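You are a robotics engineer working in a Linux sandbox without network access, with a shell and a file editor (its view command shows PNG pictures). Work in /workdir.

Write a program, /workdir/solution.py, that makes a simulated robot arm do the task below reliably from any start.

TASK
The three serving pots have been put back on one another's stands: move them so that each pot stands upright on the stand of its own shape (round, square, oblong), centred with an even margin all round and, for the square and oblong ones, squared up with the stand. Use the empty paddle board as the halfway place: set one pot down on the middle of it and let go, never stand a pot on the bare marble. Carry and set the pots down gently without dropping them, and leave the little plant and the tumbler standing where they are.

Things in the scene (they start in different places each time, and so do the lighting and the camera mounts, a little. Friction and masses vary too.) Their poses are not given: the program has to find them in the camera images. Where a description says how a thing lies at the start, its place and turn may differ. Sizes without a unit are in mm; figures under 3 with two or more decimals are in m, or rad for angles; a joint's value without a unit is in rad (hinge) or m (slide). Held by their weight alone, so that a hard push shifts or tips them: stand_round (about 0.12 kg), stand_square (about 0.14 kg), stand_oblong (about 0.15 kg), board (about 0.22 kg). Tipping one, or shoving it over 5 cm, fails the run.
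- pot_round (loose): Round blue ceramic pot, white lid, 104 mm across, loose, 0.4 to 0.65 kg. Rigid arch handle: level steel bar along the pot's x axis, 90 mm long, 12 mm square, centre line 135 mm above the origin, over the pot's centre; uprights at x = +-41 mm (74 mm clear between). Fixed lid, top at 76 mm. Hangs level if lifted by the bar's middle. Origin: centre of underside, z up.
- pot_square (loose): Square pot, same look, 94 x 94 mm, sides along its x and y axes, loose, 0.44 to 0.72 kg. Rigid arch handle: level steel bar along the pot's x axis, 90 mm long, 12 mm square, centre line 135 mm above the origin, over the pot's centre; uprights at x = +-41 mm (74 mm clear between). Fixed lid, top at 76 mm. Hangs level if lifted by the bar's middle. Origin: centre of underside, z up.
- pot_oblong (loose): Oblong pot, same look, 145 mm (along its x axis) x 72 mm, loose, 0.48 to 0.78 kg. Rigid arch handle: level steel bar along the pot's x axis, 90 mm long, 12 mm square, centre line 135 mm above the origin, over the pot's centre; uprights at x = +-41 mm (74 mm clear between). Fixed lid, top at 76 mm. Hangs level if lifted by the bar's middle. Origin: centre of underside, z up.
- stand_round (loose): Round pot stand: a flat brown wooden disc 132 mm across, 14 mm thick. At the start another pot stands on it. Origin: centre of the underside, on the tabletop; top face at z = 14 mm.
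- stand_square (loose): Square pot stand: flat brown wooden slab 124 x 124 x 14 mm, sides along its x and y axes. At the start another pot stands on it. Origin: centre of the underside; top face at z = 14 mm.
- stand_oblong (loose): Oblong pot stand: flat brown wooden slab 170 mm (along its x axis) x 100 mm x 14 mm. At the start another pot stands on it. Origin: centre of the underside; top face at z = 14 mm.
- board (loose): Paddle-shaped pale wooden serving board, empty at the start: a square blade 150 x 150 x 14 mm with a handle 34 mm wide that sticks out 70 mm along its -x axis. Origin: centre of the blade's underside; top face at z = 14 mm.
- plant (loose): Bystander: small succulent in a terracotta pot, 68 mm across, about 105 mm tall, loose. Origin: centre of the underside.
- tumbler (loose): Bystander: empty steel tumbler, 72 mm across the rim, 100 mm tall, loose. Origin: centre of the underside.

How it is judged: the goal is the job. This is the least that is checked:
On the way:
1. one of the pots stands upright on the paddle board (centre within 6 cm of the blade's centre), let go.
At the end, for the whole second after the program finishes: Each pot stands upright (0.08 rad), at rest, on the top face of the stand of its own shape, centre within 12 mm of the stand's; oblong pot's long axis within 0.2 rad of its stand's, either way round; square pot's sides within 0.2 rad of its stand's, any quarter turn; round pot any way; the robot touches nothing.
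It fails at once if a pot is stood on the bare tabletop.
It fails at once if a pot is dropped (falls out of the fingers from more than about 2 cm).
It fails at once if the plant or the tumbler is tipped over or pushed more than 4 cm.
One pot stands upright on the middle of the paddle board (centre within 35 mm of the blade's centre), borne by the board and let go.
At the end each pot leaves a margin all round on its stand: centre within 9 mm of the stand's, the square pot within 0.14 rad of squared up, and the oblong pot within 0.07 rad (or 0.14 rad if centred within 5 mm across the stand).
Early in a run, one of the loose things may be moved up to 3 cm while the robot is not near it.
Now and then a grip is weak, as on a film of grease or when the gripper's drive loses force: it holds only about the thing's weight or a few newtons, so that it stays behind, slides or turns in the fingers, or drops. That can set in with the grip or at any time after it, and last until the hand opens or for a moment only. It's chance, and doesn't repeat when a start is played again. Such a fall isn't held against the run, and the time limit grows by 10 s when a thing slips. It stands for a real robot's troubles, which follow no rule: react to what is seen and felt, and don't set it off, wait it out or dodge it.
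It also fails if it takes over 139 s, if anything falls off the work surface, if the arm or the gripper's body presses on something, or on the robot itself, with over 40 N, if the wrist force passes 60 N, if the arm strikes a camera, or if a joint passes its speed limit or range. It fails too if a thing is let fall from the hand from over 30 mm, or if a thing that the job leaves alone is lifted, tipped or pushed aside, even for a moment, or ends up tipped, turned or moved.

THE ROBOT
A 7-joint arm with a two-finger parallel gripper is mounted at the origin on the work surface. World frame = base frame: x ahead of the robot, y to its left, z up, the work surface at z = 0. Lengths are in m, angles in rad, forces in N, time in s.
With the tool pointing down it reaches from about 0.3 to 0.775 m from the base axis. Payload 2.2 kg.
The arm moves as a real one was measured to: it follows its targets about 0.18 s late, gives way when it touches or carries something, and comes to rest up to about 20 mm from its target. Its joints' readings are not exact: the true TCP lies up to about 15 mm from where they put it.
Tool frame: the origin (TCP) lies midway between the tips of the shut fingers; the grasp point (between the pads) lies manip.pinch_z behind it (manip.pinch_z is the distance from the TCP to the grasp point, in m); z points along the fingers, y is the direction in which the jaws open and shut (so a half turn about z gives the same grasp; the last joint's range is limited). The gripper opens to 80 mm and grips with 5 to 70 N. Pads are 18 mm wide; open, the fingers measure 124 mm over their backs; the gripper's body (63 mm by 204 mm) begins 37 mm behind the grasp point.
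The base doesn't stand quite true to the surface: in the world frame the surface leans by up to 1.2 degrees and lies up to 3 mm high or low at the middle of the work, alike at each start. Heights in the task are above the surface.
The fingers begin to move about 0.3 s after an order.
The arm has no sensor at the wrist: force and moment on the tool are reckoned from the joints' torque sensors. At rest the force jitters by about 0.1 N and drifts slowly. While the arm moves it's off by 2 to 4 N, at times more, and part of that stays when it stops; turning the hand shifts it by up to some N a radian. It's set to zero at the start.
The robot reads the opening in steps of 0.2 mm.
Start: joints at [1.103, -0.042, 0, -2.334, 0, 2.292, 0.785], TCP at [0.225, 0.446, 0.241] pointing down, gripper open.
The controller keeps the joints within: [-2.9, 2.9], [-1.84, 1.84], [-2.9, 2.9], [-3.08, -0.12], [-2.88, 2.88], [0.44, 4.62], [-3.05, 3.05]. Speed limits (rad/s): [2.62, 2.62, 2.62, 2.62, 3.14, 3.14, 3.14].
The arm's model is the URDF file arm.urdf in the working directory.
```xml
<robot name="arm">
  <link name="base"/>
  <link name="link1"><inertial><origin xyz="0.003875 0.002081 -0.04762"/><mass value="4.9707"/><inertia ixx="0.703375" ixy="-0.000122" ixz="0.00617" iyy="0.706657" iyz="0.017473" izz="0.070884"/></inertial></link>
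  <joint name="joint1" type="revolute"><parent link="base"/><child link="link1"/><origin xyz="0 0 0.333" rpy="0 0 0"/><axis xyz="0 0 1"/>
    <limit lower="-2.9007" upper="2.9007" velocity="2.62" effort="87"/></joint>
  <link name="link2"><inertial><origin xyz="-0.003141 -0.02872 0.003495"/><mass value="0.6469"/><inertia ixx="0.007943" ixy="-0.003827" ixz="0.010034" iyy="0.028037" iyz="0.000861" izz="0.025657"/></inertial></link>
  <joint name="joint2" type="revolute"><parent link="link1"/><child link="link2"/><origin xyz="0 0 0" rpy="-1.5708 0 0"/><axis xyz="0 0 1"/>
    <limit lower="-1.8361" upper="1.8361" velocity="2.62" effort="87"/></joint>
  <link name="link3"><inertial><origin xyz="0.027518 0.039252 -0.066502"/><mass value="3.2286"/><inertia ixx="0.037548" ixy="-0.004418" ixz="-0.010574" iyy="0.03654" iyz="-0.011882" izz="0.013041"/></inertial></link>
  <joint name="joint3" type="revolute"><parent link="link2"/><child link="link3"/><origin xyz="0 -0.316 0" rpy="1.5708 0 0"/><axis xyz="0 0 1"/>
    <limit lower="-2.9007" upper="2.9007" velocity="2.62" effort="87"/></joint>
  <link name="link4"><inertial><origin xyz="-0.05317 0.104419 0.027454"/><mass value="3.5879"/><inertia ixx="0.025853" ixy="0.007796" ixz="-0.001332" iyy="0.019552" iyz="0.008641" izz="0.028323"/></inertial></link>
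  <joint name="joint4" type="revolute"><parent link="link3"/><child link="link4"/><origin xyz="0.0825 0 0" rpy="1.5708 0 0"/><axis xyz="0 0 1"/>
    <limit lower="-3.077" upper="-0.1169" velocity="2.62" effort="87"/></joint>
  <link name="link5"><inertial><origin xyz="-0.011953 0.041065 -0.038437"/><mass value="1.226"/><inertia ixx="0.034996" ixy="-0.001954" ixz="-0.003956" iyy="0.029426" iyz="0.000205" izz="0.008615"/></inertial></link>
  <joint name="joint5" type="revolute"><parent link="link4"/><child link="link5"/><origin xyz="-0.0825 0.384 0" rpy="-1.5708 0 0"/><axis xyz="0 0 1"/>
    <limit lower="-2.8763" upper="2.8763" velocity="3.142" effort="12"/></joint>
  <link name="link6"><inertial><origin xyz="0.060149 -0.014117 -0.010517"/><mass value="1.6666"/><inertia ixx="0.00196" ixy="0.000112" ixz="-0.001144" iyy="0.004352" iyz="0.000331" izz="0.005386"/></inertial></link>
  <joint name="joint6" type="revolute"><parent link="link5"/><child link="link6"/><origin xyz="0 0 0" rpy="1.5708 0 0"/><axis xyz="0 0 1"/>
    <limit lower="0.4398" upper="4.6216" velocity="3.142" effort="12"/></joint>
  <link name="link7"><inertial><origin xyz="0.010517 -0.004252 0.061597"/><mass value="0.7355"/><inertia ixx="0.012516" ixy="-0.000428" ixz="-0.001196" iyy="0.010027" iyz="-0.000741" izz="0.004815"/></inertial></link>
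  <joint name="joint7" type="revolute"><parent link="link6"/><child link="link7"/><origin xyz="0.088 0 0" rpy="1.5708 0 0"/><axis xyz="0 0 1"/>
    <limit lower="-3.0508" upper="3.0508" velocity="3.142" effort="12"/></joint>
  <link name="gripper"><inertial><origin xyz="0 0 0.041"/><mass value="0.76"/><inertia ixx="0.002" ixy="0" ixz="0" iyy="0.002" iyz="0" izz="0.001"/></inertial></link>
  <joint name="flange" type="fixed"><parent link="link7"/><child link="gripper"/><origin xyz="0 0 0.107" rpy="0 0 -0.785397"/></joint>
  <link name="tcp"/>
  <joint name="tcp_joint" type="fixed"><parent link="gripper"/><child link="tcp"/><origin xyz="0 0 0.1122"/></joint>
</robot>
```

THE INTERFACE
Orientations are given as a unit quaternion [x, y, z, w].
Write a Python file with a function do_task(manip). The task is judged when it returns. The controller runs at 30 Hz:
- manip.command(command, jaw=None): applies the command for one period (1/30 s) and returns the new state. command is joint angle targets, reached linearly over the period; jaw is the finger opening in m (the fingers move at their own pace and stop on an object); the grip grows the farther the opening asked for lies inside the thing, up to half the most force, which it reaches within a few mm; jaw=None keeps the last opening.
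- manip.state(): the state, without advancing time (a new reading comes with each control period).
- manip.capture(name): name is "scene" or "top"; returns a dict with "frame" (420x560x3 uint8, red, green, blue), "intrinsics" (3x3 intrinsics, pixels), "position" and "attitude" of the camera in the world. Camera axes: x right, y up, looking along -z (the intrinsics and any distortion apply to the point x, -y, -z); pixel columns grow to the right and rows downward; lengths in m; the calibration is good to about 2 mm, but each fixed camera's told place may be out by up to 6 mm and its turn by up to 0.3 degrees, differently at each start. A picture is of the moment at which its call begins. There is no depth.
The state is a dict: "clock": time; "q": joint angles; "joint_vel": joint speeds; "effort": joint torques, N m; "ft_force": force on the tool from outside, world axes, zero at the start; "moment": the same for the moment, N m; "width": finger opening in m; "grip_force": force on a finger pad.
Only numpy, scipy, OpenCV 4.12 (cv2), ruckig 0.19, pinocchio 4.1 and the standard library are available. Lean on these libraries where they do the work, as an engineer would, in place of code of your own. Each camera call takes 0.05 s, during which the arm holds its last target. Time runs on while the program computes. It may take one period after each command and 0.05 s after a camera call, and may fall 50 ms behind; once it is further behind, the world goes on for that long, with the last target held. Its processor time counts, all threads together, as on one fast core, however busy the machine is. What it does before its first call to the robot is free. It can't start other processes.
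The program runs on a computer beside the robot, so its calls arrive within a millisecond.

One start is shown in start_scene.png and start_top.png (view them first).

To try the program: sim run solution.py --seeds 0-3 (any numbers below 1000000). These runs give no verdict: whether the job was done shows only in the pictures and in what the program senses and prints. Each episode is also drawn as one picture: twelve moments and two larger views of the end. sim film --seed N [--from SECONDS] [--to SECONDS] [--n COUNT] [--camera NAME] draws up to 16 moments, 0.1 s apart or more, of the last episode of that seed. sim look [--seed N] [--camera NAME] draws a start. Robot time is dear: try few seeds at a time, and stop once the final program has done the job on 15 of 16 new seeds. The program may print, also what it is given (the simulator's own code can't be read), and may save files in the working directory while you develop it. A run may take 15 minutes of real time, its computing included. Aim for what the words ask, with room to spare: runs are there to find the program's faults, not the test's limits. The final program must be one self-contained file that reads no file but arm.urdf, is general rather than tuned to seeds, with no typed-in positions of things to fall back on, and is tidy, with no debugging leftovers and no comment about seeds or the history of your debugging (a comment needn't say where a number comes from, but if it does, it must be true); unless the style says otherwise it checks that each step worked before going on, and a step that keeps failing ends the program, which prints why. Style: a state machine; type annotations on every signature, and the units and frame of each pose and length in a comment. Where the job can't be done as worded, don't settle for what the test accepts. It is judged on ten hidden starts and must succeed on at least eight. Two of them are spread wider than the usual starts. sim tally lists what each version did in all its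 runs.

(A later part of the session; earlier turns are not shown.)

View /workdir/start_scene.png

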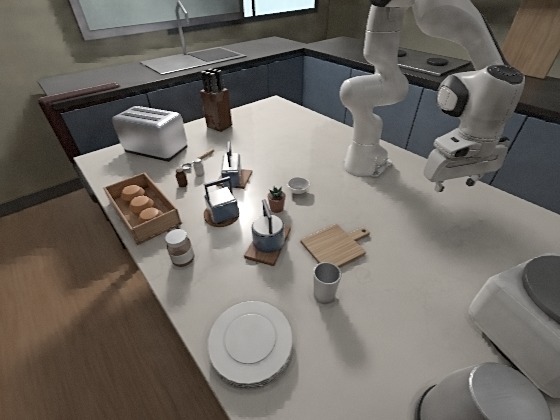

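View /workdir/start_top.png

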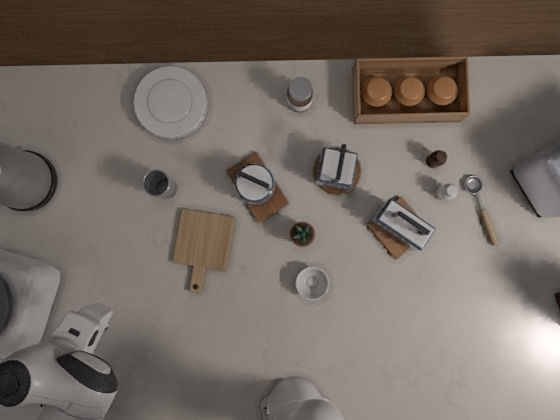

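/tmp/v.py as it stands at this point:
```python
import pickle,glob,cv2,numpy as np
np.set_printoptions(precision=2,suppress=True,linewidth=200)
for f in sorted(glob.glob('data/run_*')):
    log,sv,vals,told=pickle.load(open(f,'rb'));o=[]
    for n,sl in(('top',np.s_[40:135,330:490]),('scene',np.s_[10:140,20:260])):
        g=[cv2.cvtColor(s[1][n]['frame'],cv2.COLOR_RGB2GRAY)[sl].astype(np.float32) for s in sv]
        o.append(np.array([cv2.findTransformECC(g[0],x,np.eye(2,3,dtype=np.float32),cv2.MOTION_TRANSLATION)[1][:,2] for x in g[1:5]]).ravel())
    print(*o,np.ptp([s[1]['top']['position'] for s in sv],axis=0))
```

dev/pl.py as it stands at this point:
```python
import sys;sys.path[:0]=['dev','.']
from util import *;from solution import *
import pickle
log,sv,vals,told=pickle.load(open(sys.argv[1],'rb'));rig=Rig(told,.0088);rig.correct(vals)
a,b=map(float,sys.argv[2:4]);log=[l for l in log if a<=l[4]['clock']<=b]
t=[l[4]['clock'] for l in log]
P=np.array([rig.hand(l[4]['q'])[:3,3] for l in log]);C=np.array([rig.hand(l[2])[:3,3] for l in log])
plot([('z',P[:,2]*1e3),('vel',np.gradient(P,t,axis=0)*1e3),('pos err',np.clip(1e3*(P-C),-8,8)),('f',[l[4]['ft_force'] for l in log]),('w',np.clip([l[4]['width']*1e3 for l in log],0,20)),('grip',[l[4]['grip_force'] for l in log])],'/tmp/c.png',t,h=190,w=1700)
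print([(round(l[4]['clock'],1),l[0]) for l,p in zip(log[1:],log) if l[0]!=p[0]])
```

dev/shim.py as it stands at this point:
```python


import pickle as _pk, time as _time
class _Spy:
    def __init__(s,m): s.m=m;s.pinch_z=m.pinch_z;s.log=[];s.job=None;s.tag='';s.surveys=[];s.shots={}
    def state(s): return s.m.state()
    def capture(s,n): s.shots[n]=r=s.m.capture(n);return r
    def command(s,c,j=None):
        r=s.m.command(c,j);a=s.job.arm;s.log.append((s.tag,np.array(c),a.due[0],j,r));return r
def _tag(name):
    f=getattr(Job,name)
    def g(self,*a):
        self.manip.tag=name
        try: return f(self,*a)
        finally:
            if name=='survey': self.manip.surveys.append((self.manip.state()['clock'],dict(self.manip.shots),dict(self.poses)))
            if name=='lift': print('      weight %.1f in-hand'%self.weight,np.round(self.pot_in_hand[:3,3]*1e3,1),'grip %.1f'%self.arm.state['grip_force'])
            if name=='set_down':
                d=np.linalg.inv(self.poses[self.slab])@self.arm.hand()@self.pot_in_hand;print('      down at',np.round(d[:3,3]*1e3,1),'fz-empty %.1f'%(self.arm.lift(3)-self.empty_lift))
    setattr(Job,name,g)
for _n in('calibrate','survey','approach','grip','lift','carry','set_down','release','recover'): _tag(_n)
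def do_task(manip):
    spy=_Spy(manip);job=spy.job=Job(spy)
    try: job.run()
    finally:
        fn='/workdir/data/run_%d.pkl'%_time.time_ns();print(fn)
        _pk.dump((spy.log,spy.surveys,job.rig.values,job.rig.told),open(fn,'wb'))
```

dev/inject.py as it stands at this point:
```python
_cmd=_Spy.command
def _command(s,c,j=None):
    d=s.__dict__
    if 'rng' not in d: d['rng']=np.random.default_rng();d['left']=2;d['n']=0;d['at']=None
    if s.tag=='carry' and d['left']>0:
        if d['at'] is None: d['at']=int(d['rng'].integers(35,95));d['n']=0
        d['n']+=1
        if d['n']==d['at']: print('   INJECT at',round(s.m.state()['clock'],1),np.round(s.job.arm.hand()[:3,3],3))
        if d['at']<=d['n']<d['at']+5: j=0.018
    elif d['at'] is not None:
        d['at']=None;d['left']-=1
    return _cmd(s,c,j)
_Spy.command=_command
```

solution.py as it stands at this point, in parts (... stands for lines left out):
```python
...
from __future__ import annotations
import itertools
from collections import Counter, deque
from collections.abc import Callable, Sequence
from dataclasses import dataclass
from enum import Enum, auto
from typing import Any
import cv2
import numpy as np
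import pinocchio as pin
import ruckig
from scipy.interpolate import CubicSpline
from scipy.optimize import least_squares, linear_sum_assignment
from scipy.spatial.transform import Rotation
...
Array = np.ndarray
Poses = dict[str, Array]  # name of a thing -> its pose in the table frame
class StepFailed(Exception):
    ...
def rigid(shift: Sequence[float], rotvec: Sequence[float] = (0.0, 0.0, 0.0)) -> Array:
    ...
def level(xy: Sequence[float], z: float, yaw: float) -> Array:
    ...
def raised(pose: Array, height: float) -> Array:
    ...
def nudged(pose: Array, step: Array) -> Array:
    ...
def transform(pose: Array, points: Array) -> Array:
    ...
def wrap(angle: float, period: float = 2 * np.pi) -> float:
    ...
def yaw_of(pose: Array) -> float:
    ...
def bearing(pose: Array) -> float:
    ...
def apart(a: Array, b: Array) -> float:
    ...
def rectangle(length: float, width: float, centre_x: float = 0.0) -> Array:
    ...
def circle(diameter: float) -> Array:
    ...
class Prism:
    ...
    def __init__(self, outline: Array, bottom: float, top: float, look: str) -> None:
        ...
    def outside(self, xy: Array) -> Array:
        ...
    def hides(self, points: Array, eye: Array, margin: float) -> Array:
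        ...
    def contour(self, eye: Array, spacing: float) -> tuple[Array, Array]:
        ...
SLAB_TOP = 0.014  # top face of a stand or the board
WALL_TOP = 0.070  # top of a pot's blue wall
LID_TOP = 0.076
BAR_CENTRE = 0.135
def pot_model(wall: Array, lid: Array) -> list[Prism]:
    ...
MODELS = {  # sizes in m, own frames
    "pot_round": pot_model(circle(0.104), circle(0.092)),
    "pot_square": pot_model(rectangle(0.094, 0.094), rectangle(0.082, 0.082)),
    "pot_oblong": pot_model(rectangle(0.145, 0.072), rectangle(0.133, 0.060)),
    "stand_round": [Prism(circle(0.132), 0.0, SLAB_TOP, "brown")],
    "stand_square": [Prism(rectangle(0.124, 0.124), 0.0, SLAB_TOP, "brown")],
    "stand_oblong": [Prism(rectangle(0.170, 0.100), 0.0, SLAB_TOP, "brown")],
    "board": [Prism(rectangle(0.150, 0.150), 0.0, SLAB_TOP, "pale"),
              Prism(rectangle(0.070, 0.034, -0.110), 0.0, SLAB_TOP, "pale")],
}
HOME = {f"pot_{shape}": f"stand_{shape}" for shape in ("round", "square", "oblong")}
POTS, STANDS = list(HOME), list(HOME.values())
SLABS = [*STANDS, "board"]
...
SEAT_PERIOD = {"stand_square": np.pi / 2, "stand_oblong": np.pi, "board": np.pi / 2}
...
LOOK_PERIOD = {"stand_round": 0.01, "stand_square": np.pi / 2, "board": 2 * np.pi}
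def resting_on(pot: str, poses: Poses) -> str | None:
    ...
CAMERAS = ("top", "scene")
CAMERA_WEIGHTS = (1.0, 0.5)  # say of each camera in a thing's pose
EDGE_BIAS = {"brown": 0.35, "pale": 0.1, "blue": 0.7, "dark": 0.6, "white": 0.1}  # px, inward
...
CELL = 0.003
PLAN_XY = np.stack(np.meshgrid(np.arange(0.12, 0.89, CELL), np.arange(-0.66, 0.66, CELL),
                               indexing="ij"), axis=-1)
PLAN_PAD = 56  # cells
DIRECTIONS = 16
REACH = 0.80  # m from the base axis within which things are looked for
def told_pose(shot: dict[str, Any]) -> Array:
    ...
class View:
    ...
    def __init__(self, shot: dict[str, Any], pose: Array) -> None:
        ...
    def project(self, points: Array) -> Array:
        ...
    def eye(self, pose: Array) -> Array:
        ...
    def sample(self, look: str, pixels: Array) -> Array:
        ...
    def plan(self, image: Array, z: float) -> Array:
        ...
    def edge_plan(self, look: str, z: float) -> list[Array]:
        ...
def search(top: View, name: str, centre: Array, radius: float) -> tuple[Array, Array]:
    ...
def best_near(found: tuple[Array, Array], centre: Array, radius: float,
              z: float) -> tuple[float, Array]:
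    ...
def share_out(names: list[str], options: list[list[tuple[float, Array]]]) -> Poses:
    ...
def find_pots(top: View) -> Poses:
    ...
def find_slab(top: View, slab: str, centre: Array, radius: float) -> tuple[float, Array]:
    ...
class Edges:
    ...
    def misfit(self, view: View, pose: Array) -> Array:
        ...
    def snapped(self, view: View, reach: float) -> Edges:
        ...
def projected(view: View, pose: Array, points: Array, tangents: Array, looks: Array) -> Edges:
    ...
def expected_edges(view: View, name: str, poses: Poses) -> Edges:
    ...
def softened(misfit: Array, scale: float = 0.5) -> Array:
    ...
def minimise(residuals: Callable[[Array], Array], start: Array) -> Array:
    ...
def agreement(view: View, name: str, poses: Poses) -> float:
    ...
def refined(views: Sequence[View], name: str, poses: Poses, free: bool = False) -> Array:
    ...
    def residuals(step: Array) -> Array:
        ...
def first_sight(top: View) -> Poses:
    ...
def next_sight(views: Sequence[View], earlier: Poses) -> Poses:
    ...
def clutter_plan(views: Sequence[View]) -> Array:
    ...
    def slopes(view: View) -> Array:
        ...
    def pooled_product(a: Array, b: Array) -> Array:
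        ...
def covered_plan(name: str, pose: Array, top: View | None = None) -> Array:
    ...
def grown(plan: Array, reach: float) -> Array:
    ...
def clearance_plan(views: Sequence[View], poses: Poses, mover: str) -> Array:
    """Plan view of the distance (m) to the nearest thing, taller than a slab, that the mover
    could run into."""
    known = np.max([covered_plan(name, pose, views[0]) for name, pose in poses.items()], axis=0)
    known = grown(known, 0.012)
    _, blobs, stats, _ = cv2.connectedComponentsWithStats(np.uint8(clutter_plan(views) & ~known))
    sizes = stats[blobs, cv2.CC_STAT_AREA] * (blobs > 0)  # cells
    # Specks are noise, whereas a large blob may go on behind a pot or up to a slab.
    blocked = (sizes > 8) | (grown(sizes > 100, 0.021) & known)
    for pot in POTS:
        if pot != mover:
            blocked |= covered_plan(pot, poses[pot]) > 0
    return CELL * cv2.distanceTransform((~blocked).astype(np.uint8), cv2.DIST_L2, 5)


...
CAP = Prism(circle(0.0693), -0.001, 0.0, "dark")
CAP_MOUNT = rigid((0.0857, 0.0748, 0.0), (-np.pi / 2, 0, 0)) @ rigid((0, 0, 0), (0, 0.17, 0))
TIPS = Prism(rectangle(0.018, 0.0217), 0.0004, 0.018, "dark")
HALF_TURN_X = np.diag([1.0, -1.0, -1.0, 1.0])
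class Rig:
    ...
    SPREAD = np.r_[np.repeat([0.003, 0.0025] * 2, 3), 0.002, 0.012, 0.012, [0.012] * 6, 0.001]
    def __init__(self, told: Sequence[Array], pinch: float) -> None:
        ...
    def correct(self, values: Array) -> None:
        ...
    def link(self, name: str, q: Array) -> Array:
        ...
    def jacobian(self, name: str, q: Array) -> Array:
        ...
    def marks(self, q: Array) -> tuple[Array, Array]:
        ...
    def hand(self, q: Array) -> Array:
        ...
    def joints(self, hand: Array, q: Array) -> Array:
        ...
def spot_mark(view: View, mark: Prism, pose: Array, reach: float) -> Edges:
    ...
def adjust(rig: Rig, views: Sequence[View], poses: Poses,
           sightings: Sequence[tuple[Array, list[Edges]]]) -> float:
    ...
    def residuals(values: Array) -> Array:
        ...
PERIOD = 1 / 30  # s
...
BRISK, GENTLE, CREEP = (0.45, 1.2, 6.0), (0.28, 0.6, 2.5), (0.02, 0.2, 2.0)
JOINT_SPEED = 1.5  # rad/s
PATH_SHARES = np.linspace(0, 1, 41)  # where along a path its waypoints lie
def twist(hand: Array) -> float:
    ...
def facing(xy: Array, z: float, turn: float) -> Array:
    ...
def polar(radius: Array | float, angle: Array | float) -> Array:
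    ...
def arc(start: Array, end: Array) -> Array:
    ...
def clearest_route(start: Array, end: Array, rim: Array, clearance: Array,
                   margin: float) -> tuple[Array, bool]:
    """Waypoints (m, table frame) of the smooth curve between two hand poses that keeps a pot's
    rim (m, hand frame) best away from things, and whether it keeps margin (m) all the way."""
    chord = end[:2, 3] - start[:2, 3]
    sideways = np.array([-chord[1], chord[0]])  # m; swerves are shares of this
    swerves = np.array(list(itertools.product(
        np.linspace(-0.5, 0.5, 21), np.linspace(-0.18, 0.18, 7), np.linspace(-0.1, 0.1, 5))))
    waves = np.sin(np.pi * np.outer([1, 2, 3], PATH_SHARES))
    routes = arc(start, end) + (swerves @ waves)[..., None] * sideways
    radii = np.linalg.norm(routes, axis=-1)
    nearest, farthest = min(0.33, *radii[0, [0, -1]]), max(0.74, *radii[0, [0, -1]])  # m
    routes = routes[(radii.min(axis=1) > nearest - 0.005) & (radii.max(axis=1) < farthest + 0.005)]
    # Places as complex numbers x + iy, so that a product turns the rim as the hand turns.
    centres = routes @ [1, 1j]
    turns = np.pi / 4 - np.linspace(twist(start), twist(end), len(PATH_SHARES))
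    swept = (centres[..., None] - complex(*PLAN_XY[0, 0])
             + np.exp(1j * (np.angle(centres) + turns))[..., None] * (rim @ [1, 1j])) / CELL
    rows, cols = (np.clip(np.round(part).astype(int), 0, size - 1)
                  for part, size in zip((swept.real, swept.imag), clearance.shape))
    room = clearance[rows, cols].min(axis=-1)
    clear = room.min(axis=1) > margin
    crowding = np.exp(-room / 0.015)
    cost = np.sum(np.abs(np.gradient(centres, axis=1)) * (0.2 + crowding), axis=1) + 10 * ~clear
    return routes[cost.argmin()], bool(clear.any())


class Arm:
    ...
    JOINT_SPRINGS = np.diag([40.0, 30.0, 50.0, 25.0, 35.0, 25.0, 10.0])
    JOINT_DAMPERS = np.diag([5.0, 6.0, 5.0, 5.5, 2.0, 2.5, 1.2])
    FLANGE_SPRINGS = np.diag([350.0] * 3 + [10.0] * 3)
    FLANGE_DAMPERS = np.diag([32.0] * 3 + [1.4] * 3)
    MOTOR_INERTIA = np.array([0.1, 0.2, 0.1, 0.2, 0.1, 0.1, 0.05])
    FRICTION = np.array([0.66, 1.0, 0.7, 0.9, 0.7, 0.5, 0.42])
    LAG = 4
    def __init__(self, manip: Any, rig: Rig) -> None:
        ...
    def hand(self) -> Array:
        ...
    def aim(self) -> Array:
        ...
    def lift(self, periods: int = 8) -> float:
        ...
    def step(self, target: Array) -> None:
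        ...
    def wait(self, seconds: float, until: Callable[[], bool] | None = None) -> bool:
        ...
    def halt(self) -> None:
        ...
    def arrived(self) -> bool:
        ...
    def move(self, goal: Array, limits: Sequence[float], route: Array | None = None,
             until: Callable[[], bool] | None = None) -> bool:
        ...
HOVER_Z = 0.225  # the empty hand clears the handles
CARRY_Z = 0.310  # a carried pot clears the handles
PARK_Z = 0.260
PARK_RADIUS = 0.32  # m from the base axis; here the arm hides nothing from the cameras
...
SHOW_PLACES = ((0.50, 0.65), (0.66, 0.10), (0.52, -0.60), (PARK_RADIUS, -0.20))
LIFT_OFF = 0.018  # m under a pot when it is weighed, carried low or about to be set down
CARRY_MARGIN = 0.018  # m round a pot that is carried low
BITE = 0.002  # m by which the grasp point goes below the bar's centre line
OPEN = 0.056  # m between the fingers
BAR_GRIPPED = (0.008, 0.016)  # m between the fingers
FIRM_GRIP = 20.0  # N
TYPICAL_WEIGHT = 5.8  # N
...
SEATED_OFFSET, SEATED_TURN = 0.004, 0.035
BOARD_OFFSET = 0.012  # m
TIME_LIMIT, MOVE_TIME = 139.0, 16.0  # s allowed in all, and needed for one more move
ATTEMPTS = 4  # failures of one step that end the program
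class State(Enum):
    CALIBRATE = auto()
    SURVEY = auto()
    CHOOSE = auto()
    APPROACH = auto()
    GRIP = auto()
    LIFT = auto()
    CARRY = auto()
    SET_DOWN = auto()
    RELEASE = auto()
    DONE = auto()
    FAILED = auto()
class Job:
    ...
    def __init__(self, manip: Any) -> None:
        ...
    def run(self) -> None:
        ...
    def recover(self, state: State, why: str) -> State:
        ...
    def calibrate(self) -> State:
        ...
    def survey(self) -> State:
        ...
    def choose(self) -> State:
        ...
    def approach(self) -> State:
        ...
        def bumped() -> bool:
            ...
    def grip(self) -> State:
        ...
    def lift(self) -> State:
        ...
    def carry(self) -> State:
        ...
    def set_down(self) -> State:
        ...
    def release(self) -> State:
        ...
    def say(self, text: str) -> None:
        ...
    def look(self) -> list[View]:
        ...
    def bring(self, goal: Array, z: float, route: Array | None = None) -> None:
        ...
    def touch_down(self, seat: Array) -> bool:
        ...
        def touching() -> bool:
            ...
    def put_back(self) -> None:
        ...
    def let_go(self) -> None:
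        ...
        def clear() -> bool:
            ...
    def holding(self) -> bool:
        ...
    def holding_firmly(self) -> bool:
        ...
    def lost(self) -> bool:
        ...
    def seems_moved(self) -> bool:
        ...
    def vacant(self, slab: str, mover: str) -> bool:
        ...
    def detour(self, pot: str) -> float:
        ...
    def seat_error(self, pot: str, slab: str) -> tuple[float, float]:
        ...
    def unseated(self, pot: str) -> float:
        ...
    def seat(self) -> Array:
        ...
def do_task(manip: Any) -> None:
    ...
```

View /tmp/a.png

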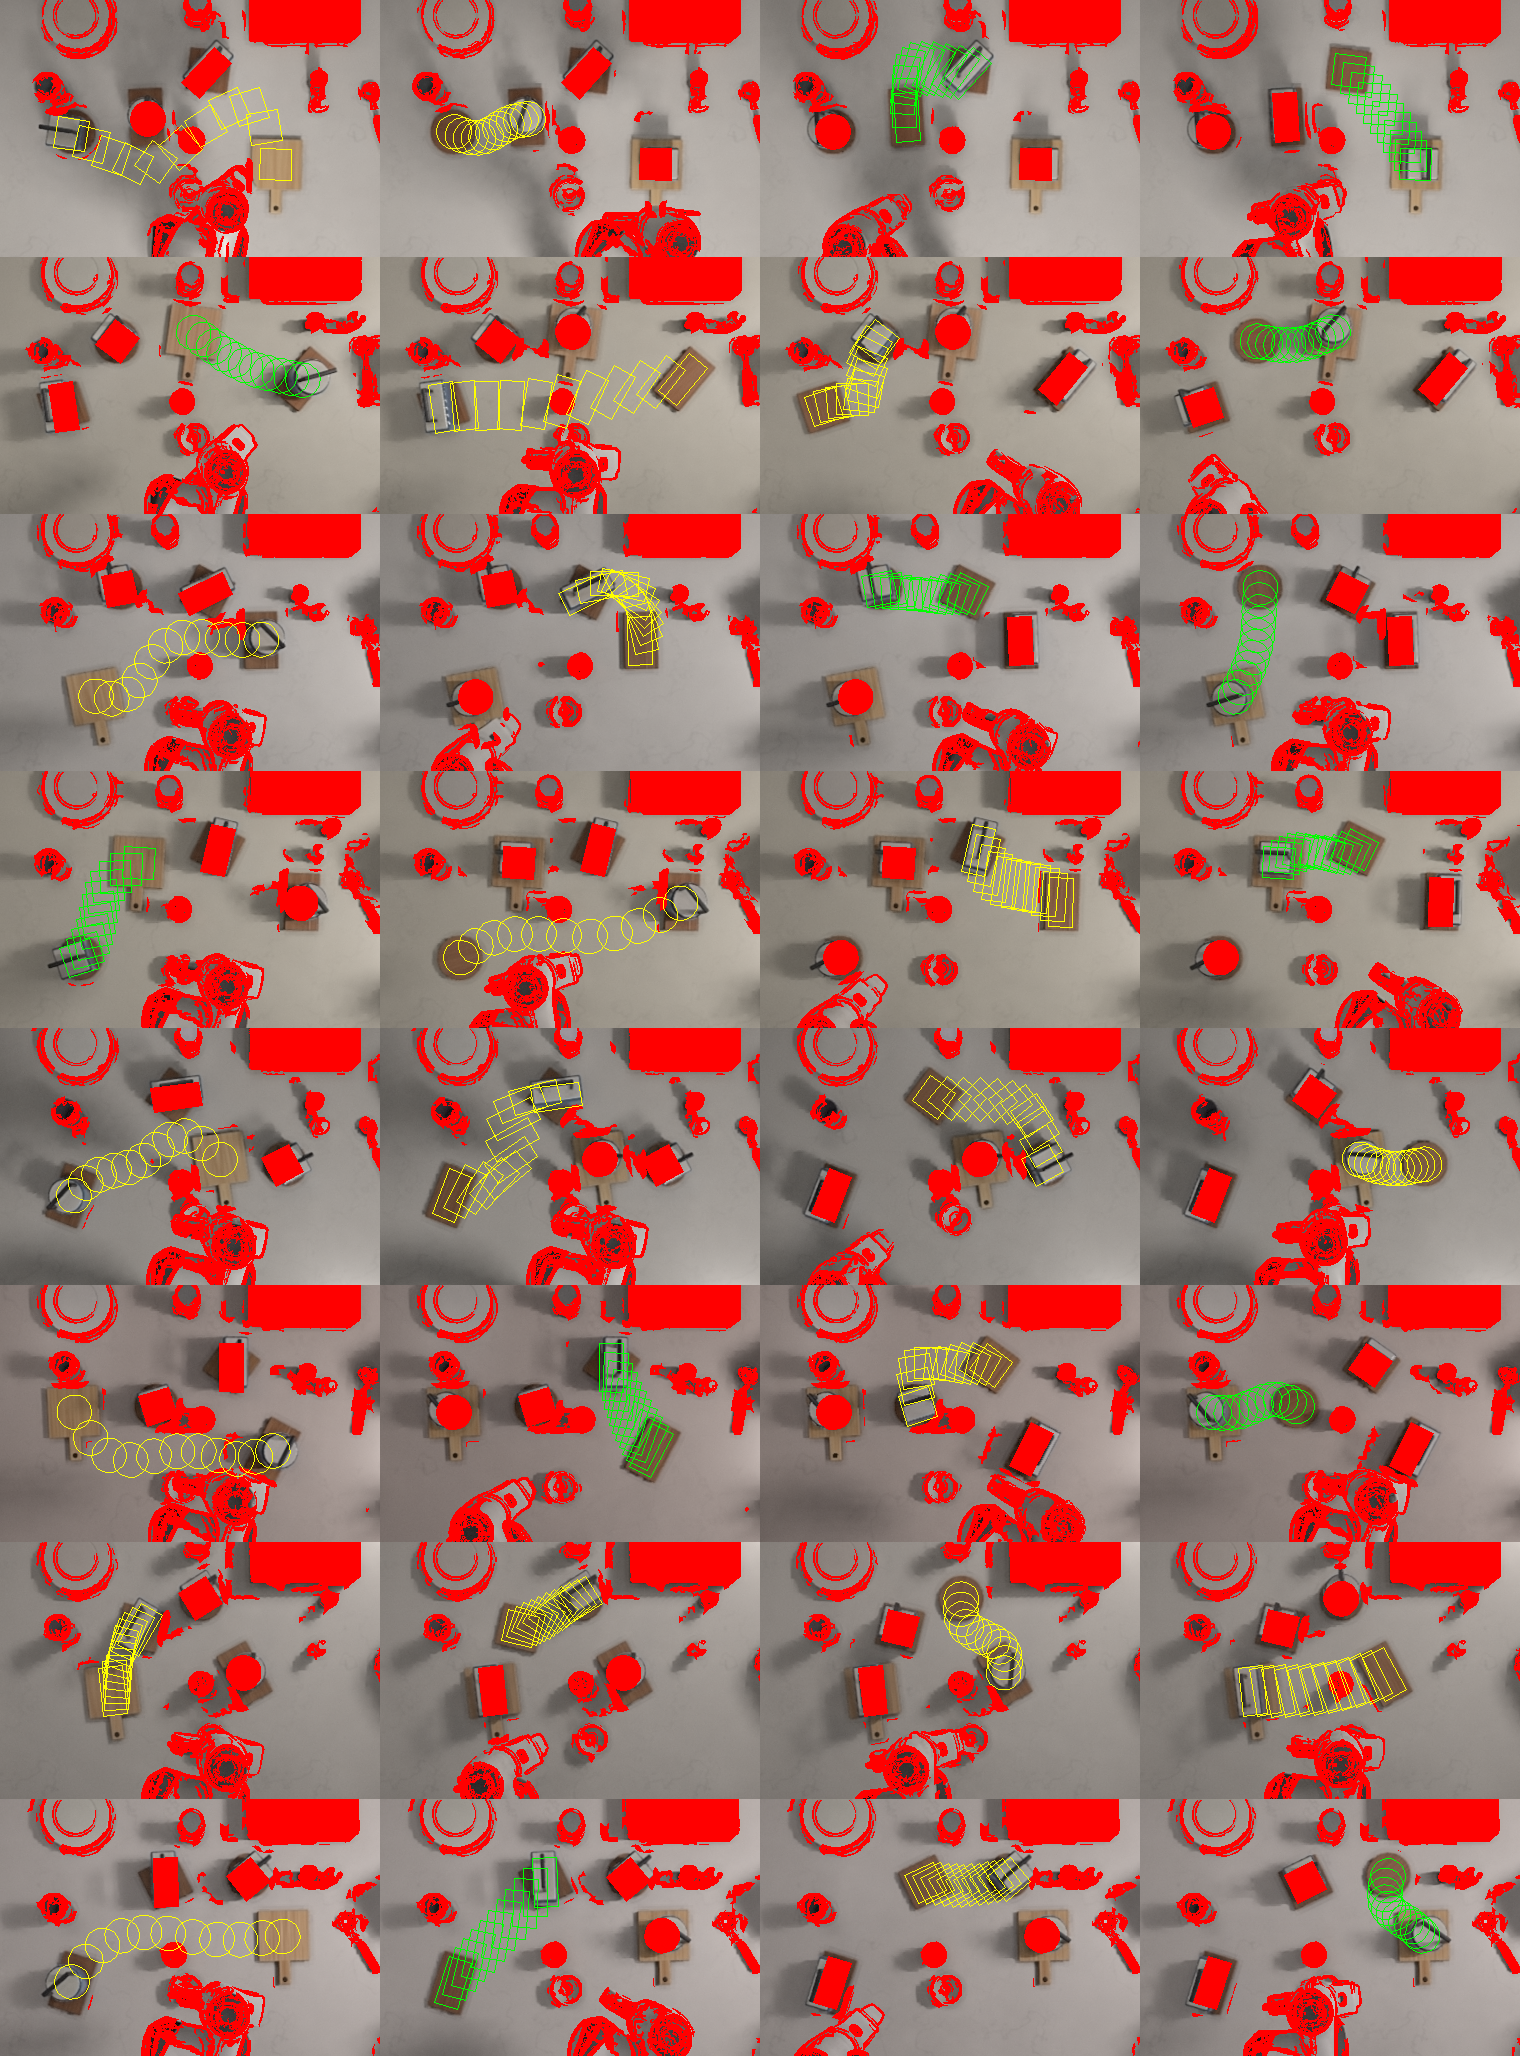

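```bash
cd /workdir; python3 - <<'E'
s=open('solution.py').read()
a=s.index("    known = np.max([covered_plan");b=s.index("    return CELL * cv2.distanceTransform")
s=s[:a]+'''    taken = {name: covered_plan(name, pose) > 0 for name, pose in poses.items()}
    known = grown(sum(covered_plan(name, pose, views[0]) for name, pose in poses.items()), 0.012)
    _, blobs, stats, _ = cv2.connectedComponentsWithStats(np.uint8(clutter_plan(views) & ~known))
    sizes = stats[blobs, cv2.CC_STAT_AREA] * (blobs > 0)  # cells
    # Specks are noise, whereas a large blob may go on behind a pot or up to a slab.
    unseen = known & ~np.any(list(taken.values()), axis=0)
    blocked = (sizes > 12) | (grown(sizes > 100, 0.021) & unseen)
    blocked |= np.any([taken[pot] for pot in POTS if pot != mover], axis=0)
'''+s[b:]
a=s.index("    clear = room.min(axis=1) > margin");b=s.index("    return routes[cost.argmin()], bool")
s=s[:a]+'''    # A tight start or end is no obstacle, so long as the room widens on the way from it.
    widening = [room[:, [i]] + 0.3 * np.abs(centres - centres[:, [i]]) - CELL for i in (0, -1)]
    clear = np.all(room > np.clip(np.minimum(*widening), 2 * CELL, margin), axis=1)
    crowding = np.exp(-room / 0.015)
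    cost = np.sum(np.abs(np.gradient(centres, axis=1)) * (0.2 + crowding), axis=1) + 10 * ~clear
'''+s[b:]
open('solution.py','w').write(s)
t=open('dev/shim.py').read()
t=t.replace("            if name=='set_down':","            if name=='carry': z=[l for l in self.manip.log[-400:] if l[0]=='carry'];print('      carry z max %.3f'%max(self.rig.hand(l[4]['q'])[2,3] for l in z[-60:]))\n            if name=='set_down':")
open('dev/shim.py','w').write(t)
E
python3 /tmp/r.py;  cat solution.py dev/shim.py dev/inject.py | sed 's/integers(35,95)/integers(12,50)/' > dev/droptest.py; sim run dev/droptest.py --seeds 12-15
```

```text
[0.625   0.5     0.40625] 0.07184648513793945
seed 12: ran (72.33 s, 3.88 s of it while the program computed)
  peaks (forces smoothed over 0.04 s; joint_speed as a share of its limit): {'wrist_N': 8.35, 'joint_speed': 0.57}
  printed:
    [ 10.2 s] pot_round on stand_oblong, pot_square on stand_round, pot_oblong on stand_square; taking pot_square to board
          weight 7.6 in-hand [   0.     0.  -133.2] grip 35.0
       INJECT at 16.2 [ 0.562 -0.027  0.167]
          carry z max 0.177
    [ 16.9 s] CARRY failed: pot_square slipped out of the fingers
    [ 20.0 s] pot_round on stand_oblong, pot_square on board, pot_oblong on stand_square; taking pot_square to board
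          weight 5.5 in-hand [-1.000e-01  0.000e+00 -1.335e+02] grip 35.0
          carry z max 0.177
          down at [ 0.5  0.3 13.9] fz-empty -1.3
    [ 30.1 s] pot_round on stand_oblong, pot_square on board, pot_oblong on stand_square; taking pot_round to stand_round
          weight 6.3 in-hand [   0.4    0.  -133.5] grip 35.0
          carry z max 0.166
          down at [ 1.5 -0.5 13.4] fz-empty 1.5
    [ 42.2 s] pot_round 1.3 mm and 0.000 rad off, pot_square on board, pot_oblong on stand_square; taking pot_oblong to stand_oblong
          weight 6.6 in-hand [   0.     0.  -133.4] grip 35.0
          carry z max 0.312
          down at [ 1.5 -1.2 12.3] fz-empty 2.4
    [ 59.0 s] pot_round 1.7 mm and 0.000 rad off, pot_square on board, pot_oblong 1.8 mm and 0.002 rad off; taking pot_square to stand_square
          weight 5.5 in-hand [  -0.     0.  -133.5] grip 35.0
          carry z max 0.168
          down at [ 2.  -0.6 15.2] fz-empty 0.5
    [ 71.0 s] done: pot_round 1.3 mm and 0.000 rad off, pot_square 2.3 mm and 0.007 rad off, pot_oblong 1.7 mm and 0.010 rad off
    /workdir/data/run_1799214856192746717.pkl
seed 13: ran (73.98 s, 3.57 s of it while the program computed)
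  peaks (forces smoothed over 0.04 s; joint_speed as a share of its limit): {'wrist_N': 8.48, 'joint_speed': 0.57}
  printed:
    [ 10.2 s] pot_round on stand_oblong, pot_square on stand_round, pot_oblong on stand_square; taking pot_round to board
          weight 8.2 in-hand [   0.5    0.  -133.3] grip 35.0
       INJECT at 16.4 [ 0.462 -0.366  0.168]
          carry z max 0.171
          down at [ 3.6 -3.1 39.8] fz-empty -2.4
    [ 17.1 s] SET_DOWN failed: pot_round slipped out of the fingers
    [ 20.6 s] pot_round on board, pot_square on stand_round, pot_oblong on stand_square; taking pot_round to board
          weight 6.7 in-hand [   0.8    0.  -133.2] grip 35.0
          carry z max 0.171
          down at [ 0.4 -0.7 13.9] fz-empty 1.5
    [ 31.6 s] pot_round on board, pot_square on stand_round, pot_oblong on stand_square; taking pot_oblong to stand_oblong
          weight 6.6 in-hand [   0.2    0.  -133.6] grip 35.0
          carry z max 0.167
          down at [ 1.2 -0.5 17. ] fz-empty 2.2
    [ 44.4 s] pot_round on board, pot_square on stand_round, pot_oblong 1.5 mm and 0.001 rad off; taking pot_square to stand_square
          weight 6.6 in-hand [ 1.000e-01  0.000e+00 -1.336e+02] grip 35.0
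          carry z max 0.166
          down at [ 1.4 -1.4 13.2] fz-empty 1.1
    [ 56.0 s] pot_round on board, pot_square 1.1 mm and 0.001 rad off, pot_oblong 1.6 mm and 0.004 rad off; taking pot_round to stand_round
          weight 6.5 in-hand [-1.000e-01  0.000e+00 -1.334e+02] grip 35.0
          carry z max 0.311
          down at [ 1.1  0.5 15.2] fz-empty 1.7
    [ 72.7 s] done: pot_round 1.4 mm and 0.000 rad off, pot_square 1.1 mm and 0.015 rad off, pot_oblong 1.8 mm and 0.009 rad off
    /workdir/data/run_1799214859119275610.pkl
seed 14: ran (87.13 s, 4.42 s of it while the program computed)
  peaks (forces smoothed over 0.04 s; joint_speed as a share of its limit): {'wrist_N': 9.31, 'joint_speed': 0.58}
  printed:
    [ 10.3 s] pot_round on stand_oblong, pot_square on stand_round, pot_oblong on stand_square; taking pot_oblong to board
          weight 7.8 in-hand [  -0.    0. -133.] grip 35.0
       INJECT at 16.2 [ 0.699 -0.071  0.249]
          carry z max 0.324
    [ 16.9 s] CARRY failed: pot_oblong slipped out of the fingers
    [ 19.9 s] pot_round on stand_oblong, pot_square on stand_round, pot_oblong on no slab; taking pot_oblong to board
          weight 8.3 in-hand [   1.     0.  -133.1] grip 35.0
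       INJECT at 25.9 [ 0.671 -0.183  0.237]
          carry z max 0.325
    [ 26.6 s] CARRY failed: pot_oblong slipped out of the fingers
    [ 29.6 s] pot_round on stand_oblong, pot_square on stand_round, pot_oblong on no slab; taking pot_oblong to board
          weight 7.7 in-hand [   0.7    0.  -133.1] grip 34.9
          carry z max 0.314
          down at [ 1.2 -1.4 15.6] fz-empty 2.1
    [ 44.2 s] pot_round on stand_oblong, pot_square on stand_round, pot_oblong on board; taking pot_square to stand_square
          weight 7.4 in-hand [   0.2    0.  -133.3] grip 35.0
          carry z max 0.235
          down at [ 0.9 -0.3 13.9] fz-empty 0.1
    [ 56.4 s] pot_round on stand_oblong, pot_square 1.3 mm and 0.022 rad off, pot_oblong on board; taking pot_round to stand_round
          weight 5.6 in-hand [  -0.3    0.  -133.6] grip 35.0
          carry z max 0.167
          down at [ 1.7  0.4 13.3] fz-empty 0.5
    [ 68.2 s] pot_round 0.9 mm and 0.000 rad off, pot_square 1.4 mm and 0.019 rad off, pot_oblong on board; taking pot_oblong to stand_oblong
          weight 8.3 in-hand [   0.3    0.  -133.3] grip 35.0
          carry z max 0.312
          down at [-1.  -0.8 13.7] fz-empty 2.7
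    [ 85.8 s] done: pot_round 0.6 mm and 0.000 rad off, pot_square 1.4 mm and 0.017 rad off, pot_oblong 1.6 mm and 0.005 rad off
    /workdir/data/run_1799214866812549193.pkl
seed 15: ran (28.3 s, 3.38 s of it while the program computed)
  peaks (forces smoothed over 0.04 s; joint_speed as a share of its limit): {'wrist_N': 6.32, 'joint_speed': 0.54}
  printed:
    [ 10.2 s] pot_round on stand_oblong, pot_square on stand_round, pot_oblong on stand_square; taking pot_oblong to board
          weight 5.5 in-hand [  -0.4    0.  -133.6] grip 35.0
       INJECT at 16.3 [0.348 0.26  0.308]
          carry z max 0.319
    [ 17.0 s] CARRY failed: pot_oblong slipped out of the fingers
    [ 19.5 s] SURVEY failed: cannot see pot_oblong standing upright within reach
    [ 21.8 s] SURVEY failed: cannot see pot_oblong standing upright within reach
    [ 24.4 s] SURVEY failed: cannot see pot_oblong standing upright within reach
    [ 27.0 s] SURVEY failed: cannot see pot_oblong standing upright within reach
    [ 27.0 s] giving up at SURVEY: cannot see pot_oblong standing upright within reach
    /workdir/data/run_1799214835367066702.pkl
seed 12 drawn, picture: /workdir/pics/film_54_12.png
seed 13 drawn, picture: /workdir/pics/film_54_13.png
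seed 14 drawn, picture: /workdir/pics/film_54_14.png
seed 15 drawn, picture: /workdir/pics/film_54_15.png
4 run
```

```bash
cd /workdir; cat > /tmp/v.py <<'E'
import pickle,cv2,numpy as np,sys
sys.path[:0]=['.']
from solution import *
rows=[]
for f,k in(('data/run_1799214835367066702.pkl',2),('data/run_1799214866812549193.pkl',1),('data/run_1799214866812549193.pkl',2)):
    log,sv,vals,told=pickle.load(open(f,'rb'));rig=Rig(told,.0088);rig.correct(vals);sh=sv[k][1];p=sv[k][2];row=[]
    print(np.round(p['pot_oblong'],3))
    for n,c,(x,y,w,h),z in zip(CAMERAS,rig.cameras,((110,70,340,250),(130,130,272,200)),(2.4,3)):
        v=View(sh[n],c);im=cv2.resize(sh[n]['frame'][y:y+h,x:x+w,::-1],None,fx=z,fy=z,interpolation=cv2.INTER_CUBIC)
        for u in expected_edges(v,'pot_oblong',p).pixels: cv2.circle(im,tuple(((u-[x,y]+.5)*z).astype(int)),1,(0,255,0),-1)
        row.append(im)
    rows.append(np.hstack(row))
cv2.imwrite('/tmp/a.png',np.vstack(rows))
E
python3 /tmp/v.py; python3 dev/pl.py data/run_1799214859119275610.pkl 33 44
```

View /tmp/a.png

View /tmp/c.png

```text
[[ 0.998 -0.062  0.     0.349]
 [ 0.062  0.998  0.     0.259]
 [ 0.     0.     1.     0.014]
 [ 0.     0.     0.     1.   ]]
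[[ 0.539 -0.842  0.03   0.666]
 [ 0.835  0.529 -0.148 -0.165]
 [ 0.109  0.105  0.989  0.009]
 [ 0.     0.     0.     1.   ]]
[[ 0.62  -0.784 -0.042  0.66 ]
 [ 0.784  0.621 -0.02  -0.242]
 [ 0.042 -0.02   0.999  0.   ]
 [ 0.     0.     0.     1.   ]]
[(35.3, 'grip'), (36.2, 'lift'), (37.4, 'carry'), (39.4, 'set_down'), (41.1, 'release'), (42.6, 'survey')]
```

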